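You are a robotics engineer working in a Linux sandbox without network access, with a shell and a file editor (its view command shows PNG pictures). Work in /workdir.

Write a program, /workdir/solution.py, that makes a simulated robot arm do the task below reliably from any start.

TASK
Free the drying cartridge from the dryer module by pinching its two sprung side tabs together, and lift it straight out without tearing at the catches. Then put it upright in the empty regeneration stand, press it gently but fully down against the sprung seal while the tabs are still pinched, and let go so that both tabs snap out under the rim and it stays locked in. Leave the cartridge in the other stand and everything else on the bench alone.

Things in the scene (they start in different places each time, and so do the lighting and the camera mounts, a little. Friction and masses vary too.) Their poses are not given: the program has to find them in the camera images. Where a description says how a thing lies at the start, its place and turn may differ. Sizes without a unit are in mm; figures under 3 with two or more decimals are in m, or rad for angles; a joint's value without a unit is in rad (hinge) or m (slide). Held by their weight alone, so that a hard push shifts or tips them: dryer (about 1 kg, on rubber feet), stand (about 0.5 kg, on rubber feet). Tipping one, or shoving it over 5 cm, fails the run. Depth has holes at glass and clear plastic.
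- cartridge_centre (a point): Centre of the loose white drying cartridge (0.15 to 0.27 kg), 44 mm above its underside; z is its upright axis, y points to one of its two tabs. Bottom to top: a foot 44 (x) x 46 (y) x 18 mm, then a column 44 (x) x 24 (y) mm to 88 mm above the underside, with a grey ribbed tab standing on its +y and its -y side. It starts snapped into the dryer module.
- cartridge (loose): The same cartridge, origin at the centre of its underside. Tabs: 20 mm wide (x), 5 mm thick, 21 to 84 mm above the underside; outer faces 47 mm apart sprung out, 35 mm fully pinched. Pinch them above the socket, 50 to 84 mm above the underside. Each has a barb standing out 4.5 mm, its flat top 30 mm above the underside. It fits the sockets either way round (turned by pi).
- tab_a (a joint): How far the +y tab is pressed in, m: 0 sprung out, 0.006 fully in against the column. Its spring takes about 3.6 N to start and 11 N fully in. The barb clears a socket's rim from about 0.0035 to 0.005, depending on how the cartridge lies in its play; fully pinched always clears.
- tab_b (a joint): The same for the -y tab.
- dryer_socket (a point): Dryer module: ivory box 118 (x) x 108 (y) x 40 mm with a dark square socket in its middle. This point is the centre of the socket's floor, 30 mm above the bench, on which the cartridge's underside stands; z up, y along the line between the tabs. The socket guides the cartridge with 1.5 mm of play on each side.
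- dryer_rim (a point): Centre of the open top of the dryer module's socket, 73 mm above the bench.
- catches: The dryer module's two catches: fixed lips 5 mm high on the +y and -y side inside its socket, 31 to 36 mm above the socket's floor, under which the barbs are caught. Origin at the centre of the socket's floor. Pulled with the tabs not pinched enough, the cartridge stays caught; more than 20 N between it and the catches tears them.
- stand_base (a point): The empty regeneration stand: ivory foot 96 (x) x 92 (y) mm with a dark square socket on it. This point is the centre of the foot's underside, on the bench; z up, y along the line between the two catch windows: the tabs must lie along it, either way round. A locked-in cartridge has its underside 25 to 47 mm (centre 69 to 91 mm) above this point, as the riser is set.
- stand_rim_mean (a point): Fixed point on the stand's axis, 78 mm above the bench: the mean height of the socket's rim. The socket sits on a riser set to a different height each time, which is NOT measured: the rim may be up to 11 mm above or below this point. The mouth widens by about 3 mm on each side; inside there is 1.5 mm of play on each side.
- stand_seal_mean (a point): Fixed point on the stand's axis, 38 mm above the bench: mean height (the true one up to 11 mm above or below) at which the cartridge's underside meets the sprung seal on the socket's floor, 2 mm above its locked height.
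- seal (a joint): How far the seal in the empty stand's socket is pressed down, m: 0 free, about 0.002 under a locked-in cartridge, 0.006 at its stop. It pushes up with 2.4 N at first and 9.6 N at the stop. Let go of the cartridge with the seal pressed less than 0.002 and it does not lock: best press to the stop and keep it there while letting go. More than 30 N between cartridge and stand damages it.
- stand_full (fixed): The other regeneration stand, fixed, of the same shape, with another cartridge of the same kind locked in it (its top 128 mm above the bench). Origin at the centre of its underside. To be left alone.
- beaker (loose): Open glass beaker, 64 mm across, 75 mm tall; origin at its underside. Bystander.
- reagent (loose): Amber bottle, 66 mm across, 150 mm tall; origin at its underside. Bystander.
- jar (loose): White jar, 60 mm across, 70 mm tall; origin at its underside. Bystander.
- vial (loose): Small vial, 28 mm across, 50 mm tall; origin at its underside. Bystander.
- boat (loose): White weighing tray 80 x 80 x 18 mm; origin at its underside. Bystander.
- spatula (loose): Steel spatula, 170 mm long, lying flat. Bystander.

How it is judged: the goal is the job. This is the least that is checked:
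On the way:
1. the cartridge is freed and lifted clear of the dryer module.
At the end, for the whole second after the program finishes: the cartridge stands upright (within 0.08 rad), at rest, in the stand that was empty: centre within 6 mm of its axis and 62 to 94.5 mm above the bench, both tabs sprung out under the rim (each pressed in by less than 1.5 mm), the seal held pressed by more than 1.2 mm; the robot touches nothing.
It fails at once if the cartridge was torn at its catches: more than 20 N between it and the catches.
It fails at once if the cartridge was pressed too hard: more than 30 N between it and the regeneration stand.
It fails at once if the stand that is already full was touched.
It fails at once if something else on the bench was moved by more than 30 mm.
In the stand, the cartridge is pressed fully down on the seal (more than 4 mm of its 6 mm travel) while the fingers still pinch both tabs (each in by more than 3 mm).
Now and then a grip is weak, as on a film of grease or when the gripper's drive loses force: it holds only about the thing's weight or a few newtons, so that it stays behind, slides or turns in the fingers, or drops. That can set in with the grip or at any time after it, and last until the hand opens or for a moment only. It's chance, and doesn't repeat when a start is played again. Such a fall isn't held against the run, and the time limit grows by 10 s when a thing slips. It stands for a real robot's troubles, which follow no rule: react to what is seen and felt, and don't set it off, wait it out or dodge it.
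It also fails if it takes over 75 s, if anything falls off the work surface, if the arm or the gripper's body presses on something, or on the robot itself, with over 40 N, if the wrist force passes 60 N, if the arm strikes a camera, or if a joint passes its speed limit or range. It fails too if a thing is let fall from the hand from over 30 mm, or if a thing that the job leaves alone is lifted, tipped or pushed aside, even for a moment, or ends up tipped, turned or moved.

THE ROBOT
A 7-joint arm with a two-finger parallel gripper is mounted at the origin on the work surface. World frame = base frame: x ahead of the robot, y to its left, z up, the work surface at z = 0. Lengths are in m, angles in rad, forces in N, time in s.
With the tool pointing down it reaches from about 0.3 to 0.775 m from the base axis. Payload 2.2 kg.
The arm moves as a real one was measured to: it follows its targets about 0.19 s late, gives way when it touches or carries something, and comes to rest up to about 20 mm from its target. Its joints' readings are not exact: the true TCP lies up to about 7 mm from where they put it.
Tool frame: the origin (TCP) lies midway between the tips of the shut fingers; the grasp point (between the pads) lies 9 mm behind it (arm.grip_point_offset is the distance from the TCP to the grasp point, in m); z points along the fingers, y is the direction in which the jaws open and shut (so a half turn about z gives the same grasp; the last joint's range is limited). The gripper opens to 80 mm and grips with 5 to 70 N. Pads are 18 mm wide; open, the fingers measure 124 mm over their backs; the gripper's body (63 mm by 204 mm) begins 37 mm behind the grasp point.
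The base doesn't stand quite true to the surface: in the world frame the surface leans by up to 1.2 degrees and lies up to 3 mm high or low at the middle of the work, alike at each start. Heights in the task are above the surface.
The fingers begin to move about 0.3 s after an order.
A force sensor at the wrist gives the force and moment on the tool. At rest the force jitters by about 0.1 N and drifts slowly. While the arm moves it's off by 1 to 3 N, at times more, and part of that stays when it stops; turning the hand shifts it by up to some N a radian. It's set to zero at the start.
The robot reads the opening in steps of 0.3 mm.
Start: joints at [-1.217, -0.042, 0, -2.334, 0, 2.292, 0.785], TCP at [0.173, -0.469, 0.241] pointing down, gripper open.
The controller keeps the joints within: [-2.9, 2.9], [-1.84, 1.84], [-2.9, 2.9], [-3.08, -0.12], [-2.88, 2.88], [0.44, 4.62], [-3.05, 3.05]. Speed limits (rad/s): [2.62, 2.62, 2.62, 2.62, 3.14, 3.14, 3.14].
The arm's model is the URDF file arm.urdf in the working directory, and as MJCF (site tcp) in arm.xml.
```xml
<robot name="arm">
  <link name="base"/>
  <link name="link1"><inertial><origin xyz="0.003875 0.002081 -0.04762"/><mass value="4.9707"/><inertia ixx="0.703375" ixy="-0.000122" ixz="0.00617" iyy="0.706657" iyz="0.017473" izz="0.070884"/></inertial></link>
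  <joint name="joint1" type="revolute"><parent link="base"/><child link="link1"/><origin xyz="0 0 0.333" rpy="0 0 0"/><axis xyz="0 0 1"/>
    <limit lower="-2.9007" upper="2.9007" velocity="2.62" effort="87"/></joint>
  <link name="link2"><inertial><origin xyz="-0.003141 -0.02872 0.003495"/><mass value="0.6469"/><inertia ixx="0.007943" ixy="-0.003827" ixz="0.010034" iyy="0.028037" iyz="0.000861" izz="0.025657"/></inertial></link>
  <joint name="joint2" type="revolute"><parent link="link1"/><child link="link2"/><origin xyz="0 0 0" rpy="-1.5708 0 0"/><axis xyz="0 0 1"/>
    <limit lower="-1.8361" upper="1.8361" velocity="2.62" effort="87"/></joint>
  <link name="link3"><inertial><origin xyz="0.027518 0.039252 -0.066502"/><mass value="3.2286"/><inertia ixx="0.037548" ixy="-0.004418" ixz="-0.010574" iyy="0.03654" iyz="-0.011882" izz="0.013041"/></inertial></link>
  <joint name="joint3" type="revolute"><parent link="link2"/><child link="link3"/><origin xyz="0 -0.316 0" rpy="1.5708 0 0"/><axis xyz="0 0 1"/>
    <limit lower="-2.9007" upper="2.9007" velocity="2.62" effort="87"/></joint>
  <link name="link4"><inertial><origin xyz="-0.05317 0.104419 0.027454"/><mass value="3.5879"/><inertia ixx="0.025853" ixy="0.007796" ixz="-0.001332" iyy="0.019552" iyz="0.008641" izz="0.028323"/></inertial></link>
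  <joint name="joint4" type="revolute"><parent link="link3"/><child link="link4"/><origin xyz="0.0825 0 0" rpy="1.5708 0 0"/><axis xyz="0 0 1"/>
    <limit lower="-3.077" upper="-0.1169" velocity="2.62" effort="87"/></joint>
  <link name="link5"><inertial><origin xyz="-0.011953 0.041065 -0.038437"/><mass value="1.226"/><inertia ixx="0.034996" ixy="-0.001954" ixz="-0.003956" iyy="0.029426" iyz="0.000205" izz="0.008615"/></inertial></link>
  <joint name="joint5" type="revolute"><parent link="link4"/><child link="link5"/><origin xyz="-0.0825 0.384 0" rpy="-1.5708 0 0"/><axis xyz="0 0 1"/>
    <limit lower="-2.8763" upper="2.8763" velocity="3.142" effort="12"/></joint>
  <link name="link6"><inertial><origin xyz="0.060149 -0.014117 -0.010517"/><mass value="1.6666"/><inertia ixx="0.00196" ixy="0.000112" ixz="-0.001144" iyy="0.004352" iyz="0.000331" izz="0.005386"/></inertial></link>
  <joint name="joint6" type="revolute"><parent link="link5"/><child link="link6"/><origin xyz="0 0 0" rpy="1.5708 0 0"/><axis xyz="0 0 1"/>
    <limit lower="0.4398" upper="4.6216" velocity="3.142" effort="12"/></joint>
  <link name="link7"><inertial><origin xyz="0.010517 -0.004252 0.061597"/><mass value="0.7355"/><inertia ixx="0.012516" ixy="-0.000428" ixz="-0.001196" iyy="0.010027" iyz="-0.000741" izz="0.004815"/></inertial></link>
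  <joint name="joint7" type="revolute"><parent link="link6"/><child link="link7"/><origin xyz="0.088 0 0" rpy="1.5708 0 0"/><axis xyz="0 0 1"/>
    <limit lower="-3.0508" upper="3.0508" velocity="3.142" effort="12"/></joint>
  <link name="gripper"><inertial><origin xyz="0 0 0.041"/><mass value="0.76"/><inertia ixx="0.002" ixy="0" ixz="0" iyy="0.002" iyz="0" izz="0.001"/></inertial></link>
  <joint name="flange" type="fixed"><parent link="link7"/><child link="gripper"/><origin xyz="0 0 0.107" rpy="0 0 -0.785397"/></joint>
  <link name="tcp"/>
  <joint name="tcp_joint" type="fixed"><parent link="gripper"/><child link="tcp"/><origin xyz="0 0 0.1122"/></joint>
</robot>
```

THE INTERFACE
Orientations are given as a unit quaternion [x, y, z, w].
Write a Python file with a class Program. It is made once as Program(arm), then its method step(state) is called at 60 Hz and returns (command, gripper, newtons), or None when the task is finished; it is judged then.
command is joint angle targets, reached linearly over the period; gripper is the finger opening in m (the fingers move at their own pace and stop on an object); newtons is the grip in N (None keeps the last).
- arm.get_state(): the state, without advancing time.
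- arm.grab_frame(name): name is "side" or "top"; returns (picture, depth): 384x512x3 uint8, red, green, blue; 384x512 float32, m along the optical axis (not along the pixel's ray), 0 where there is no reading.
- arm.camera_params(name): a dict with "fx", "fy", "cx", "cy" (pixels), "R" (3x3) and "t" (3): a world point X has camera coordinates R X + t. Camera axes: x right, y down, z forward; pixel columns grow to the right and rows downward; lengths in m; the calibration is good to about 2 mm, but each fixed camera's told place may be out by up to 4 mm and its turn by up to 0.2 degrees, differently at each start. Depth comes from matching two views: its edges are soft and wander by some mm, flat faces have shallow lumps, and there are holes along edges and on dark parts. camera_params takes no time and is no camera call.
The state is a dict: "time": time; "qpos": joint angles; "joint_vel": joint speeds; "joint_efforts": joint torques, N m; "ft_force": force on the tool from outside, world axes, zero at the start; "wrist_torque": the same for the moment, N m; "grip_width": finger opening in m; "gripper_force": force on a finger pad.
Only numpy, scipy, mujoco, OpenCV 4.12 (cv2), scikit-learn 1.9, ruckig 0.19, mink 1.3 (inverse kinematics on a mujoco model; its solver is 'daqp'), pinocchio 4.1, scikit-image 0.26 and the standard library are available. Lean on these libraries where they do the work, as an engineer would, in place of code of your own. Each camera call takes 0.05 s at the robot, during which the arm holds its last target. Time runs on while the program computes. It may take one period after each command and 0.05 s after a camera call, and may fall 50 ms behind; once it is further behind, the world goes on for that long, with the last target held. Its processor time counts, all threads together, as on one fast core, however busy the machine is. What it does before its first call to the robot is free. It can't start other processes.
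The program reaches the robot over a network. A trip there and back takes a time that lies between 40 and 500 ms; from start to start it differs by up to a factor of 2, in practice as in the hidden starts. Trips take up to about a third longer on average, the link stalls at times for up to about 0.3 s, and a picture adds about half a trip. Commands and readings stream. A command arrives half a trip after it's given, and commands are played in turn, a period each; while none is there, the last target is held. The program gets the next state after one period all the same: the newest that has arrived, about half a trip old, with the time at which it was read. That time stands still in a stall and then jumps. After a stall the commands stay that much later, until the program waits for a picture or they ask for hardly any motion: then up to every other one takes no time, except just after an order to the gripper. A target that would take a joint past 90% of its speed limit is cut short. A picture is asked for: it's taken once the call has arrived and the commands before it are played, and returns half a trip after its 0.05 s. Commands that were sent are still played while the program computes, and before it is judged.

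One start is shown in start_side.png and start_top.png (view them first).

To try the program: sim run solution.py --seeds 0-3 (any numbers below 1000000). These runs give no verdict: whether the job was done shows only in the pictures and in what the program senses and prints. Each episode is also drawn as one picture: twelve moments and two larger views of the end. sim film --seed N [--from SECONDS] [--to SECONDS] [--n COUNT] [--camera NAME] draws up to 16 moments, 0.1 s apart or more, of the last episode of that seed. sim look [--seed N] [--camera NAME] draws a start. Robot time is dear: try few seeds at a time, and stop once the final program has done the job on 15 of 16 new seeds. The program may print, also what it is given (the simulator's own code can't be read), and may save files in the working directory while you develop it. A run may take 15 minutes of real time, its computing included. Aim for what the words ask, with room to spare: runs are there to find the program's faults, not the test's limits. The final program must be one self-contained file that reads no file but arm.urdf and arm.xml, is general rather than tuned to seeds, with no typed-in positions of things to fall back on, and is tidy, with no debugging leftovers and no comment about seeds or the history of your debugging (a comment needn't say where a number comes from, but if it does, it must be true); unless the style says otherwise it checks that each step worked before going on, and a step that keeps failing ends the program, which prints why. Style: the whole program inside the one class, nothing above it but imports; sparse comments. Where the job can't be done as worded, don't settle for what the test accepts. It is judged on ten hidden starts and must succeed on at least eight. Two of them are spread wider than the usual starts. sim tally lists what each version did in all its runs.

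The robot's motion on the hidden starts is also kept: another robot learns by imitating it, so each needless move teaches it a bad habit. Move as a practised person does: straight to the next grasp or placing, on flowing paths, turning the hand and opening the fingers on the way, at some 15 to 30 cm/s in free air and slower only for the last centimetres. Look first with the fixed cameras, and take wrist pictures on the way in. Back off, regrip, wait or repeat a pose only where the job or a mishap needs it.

View /workdir/start_side.png

View /workdir/start_top.png

```bash
cd /workdir; ls -la; cat arm.xml; sim --help; nproc; python -V
```

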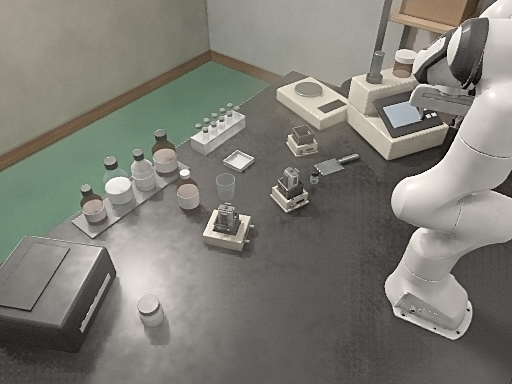

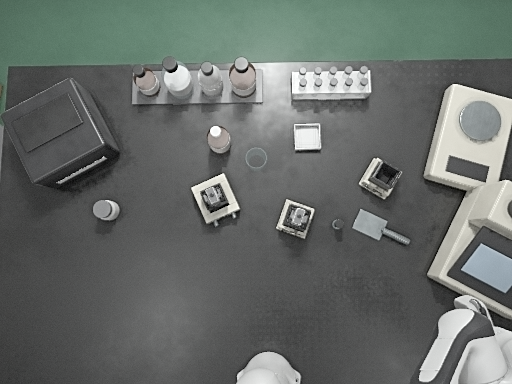

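```text
total 564
drwxr-xr-x  3 agent agent   4096 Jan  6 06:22 .
drwxr-xr-x 23 root  root    4096 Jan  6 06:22 ..
-rw-r--r--  1 agent agent   3568 Jan  1  1970 arm.urdf
-rw-r--r--  1 agent agent   2538 Jan  1  1970 arm.xml
drwxr-xr-x  2 agent agent   4096 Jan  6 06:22 pics
-rw-r--r--  1 agent agent 278794 Jan  1  1970 start_side.png
-rw-r--r--  1 agent agent 271717 Jan  1  1970 start_top.png
<mujoco model="arm">
  <compiler angle="radian" eulerseq="XYZ"/>
  <worldbody>
    <body name="link1" pos="0 0 0.333" euler="0 0 0">
      <joint name="joint1" axis="0 0 1" range="-2.9007 2.9007" armature="0.14"/>
      <inertial pos="0.003875 0.002081 -0.04762" mass="4.9707" fullinertia="0.703375 0.706657 0.070884 -0.000122 0.00617 0.017473"/>
      <body name="link2" pos="0 0 0" euler="-1.5708 0 0">
        <joint name="joint2" axis="0 0 1" range="-1.8361 1.8361" armature="0.252"/>
        <inertial pos="-0.003141 -0.02872 0.003495" mass="0.6469" fullinertia="0.007943 0.028037 0.025657 -0.003827 0.010034 0.000861"/>
        <body name="link3" pos="0 -0.316 0" euler="1.5708 0 0">
          <joint name="joint3" axis="0 0 1" range="-2.9007 2.9007" armature="0.127"/>
          <inertial pos="0.027518 0.039252 -0.066502" mass="3.2286" fullinertia="0.037548 0.03654 0.013041 -0.004418 -0.010574 -0.011882"/>
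          <body name="link4" pos="0.0825 0 0" euler="1.5708 0 0">
            <joint name="joint4" axis="0 0 1" range="-3.077 -0.1169" armature="0.0602"/>
            <inertial pos="-0.05317 0.104419 0.027454" mass="3.5879" fullinertia="0.025853 0.019552 0.028323 0.007796 -0.001332 0.008641"/>
            <body name="link5" pos="-0.0825 0.384 0" euler="-1.5708 0 0">
              <joint name="joint5" axis="0 0 1" range="-2.8763 2.8763" armature="0.0346"/>
              <inertial pos="-0.011953 0.041065 -0.038437" mass="1.226" fullinertia="0.034996 0.029426 0.008615 -0.001954 -0.003956 0.000205"/>
              <body name="link6" pos="0 0 0" euler="1.5708 0 0">
                <joint name="joint6" axis="0 0 1" range="0.4398 4.6216" armature="0.0386"/>
                <inertial pos="0.060149 -0.014117 -0.010517" mass="1.6666" fullinertia="0.00196 0.004352 0.005386 0.000112 -0.001144 0.000331"/>
                <body name="link7" pos="0.088 0 0" euler="1.5708 0 0">
                  <joint name="joint7" axis="0 0 1" range="-3.0508 3.0508" armature="0.025"/>
                  <inertial pos="0.010517 -0.004252 0.061597" mass="0.7355" fullinertia="0.012516 0.010027 0.004815 -0.000428 -0.001196 -0.000741"/>
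                  <body name="gripper" pos="0 0 0.107" euler="0 0 -0.785397">
                    <inertial pos="0 0 0.041" mass="0.76" diaginertia="0.002 0.002 0.001"/>
                    <site name="tcp" pos="0 0 0.1122"/>
                  </body>
                </body>
              </body>
            </body>
          </body>
        </body>
      </body>
    </body>
  </worldbody>
</mujoco>usage: sim [-h] {run,look,film,tally} ...

positional arguments:
  {run,look,film,tally}

options:
  -h, --help            show this help message and exit
4
Python 3.13.15
```

```bash
cd /workdir; sim run --help; sim look --help; sim film --help; sim tally --help; ls pics; sim tally; python -c "import matplotlib; print(matplotlib.__version__)"; pip list 2>/dev/null
```

```text
usage: sim run [-h] [--seeds SEEDS] [--film] program

positional arguments:
  program

options:
  -h, --help     show this help message and exit
  --seeds SEEDS
  --film
usage: sim look [-h] [--seed SEED] [--camera CAMERA]

options:
  -h, --help       show this help message and exit
  --seed SEED
  --camera CAMERA
usage: sim film [-h] [--seed SEED] [--from START] [--to STOP] [--n N]
                [--camera CAMERA]

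options:
  -h, --help       show this help message and exit
  --seed SEED
  --from START
  --to STOP
  --n N
  --camera CAMERA
usage: sim tally [-h] [program]

positional arguments:
  program

options:
  -h, --help  show this help message and exit
no runs yet
Traceback (most recent call last):
  File "<string>", line 1, in <module>
    import matplotlib; print(matplotlib.__version__)
    ^^^^^^^^^^^^^^^^^
ModuleNotFoundError: No module named 'matplotlib'
```

```bash
cd /workdir; mkdir -p data dev; cat > dev/cap.py <<'E'
import numpy as np, pickle, os, glob
class Program:
    def __init__(s, arm):
        s.arm=arm
    def step(s, st):
        d={'st':st}
        for c in ('top','side'):
            d[c]=[]
            for i in range(3):
                d[c].append(s.arm.grab_frame(c)); print(c, s.arm.get_state()['time'])
            d[c+'_p']=s.arm.camera_params(c)
        n=len(glob.glob('/workdir/data/cap*.pkl'))
        pickle.dump(d,open(f'/workdir/data/cap{n}.pkl','wb'))
        print(n, st, d['top_p'], d['side_p'], [a for a in dir(s.arm) if not a.startswith('_')], s.arm.grip_point_offset)
        return None
E
sim run dev/cap.py --seeds 0; ls data pics
```

```text
seed 0: ran (2.02 s)
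  peaks (forces smoothed over 0.04 s; joint_speed as a share of its limit): {'wrist_N': 0.04, 'joint_speed': 0.0}
  printed:
    top 0.1
    top 0.2167
    top 0.3333
    side 0.4583
    side 0.575
    side 0.6917
    0 {'time': 0.0, 'qpos': array([-1.21710527e+00, -3.52264629e-02,  1.10340118e-04, -2.33355650e+00,
           -1.60946559e-05,  2.29248058e+00,  7.85410019e-01]), 'joint_vel': array([-0.00281684, -0.00093776, -0.00233667, -0.00011281,  0.00135208,
            0.00445079,  0.00050762]), 'joint_efforts': array([ 4.52953600e-01, -2.76859148e+01,  5.22712470e-01,  2.12251834e+01,
            4.54222417e-01,  2.44803527e+00, -1.82874095e-02]), 'ft_force': array([0., 0., 0.]), 'wrist_torque': array([-0.00199967, -0.00129346, -0.00300783]), 'gripper_force': 0.0, 'grip_width': 0.080388} {'fx': 396.7535015831165, 'fy': 396.7535015831165, 'cx': 252.65882561654823, 'cy': 191.66473945066662, 'R': array([[-0.00583613, -0.99996217,  0.00644903],
           [-0.99568198,  0.00521341, -0.09268344],
           [ 0.09264631, -0.0069621 , -0.99567474]]), 't': array([0.01554275, 0.53048136, 1.16875002])} {'fx': 403.2176337428042, 'fy': 403.2176337428042, 'cx': 251.62402486647557, 'cy': 187.51904736343755, 'R': array([[-0.77775231, -0.62786583,  0.02976301],
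           [-0.45473305,  0.52933565, -0.71625528],
           [ 0.43395759, -0.57060342, -0.69720337]]), 't': array([0.4162727 , 0.28601437, 1.11618131])} ['PlanningError', 'camera_params', 'get_state', 'grab_frame', 'grip_point_offset'] 0.0088
1 run
data:
cap0.pkl

pics:
```

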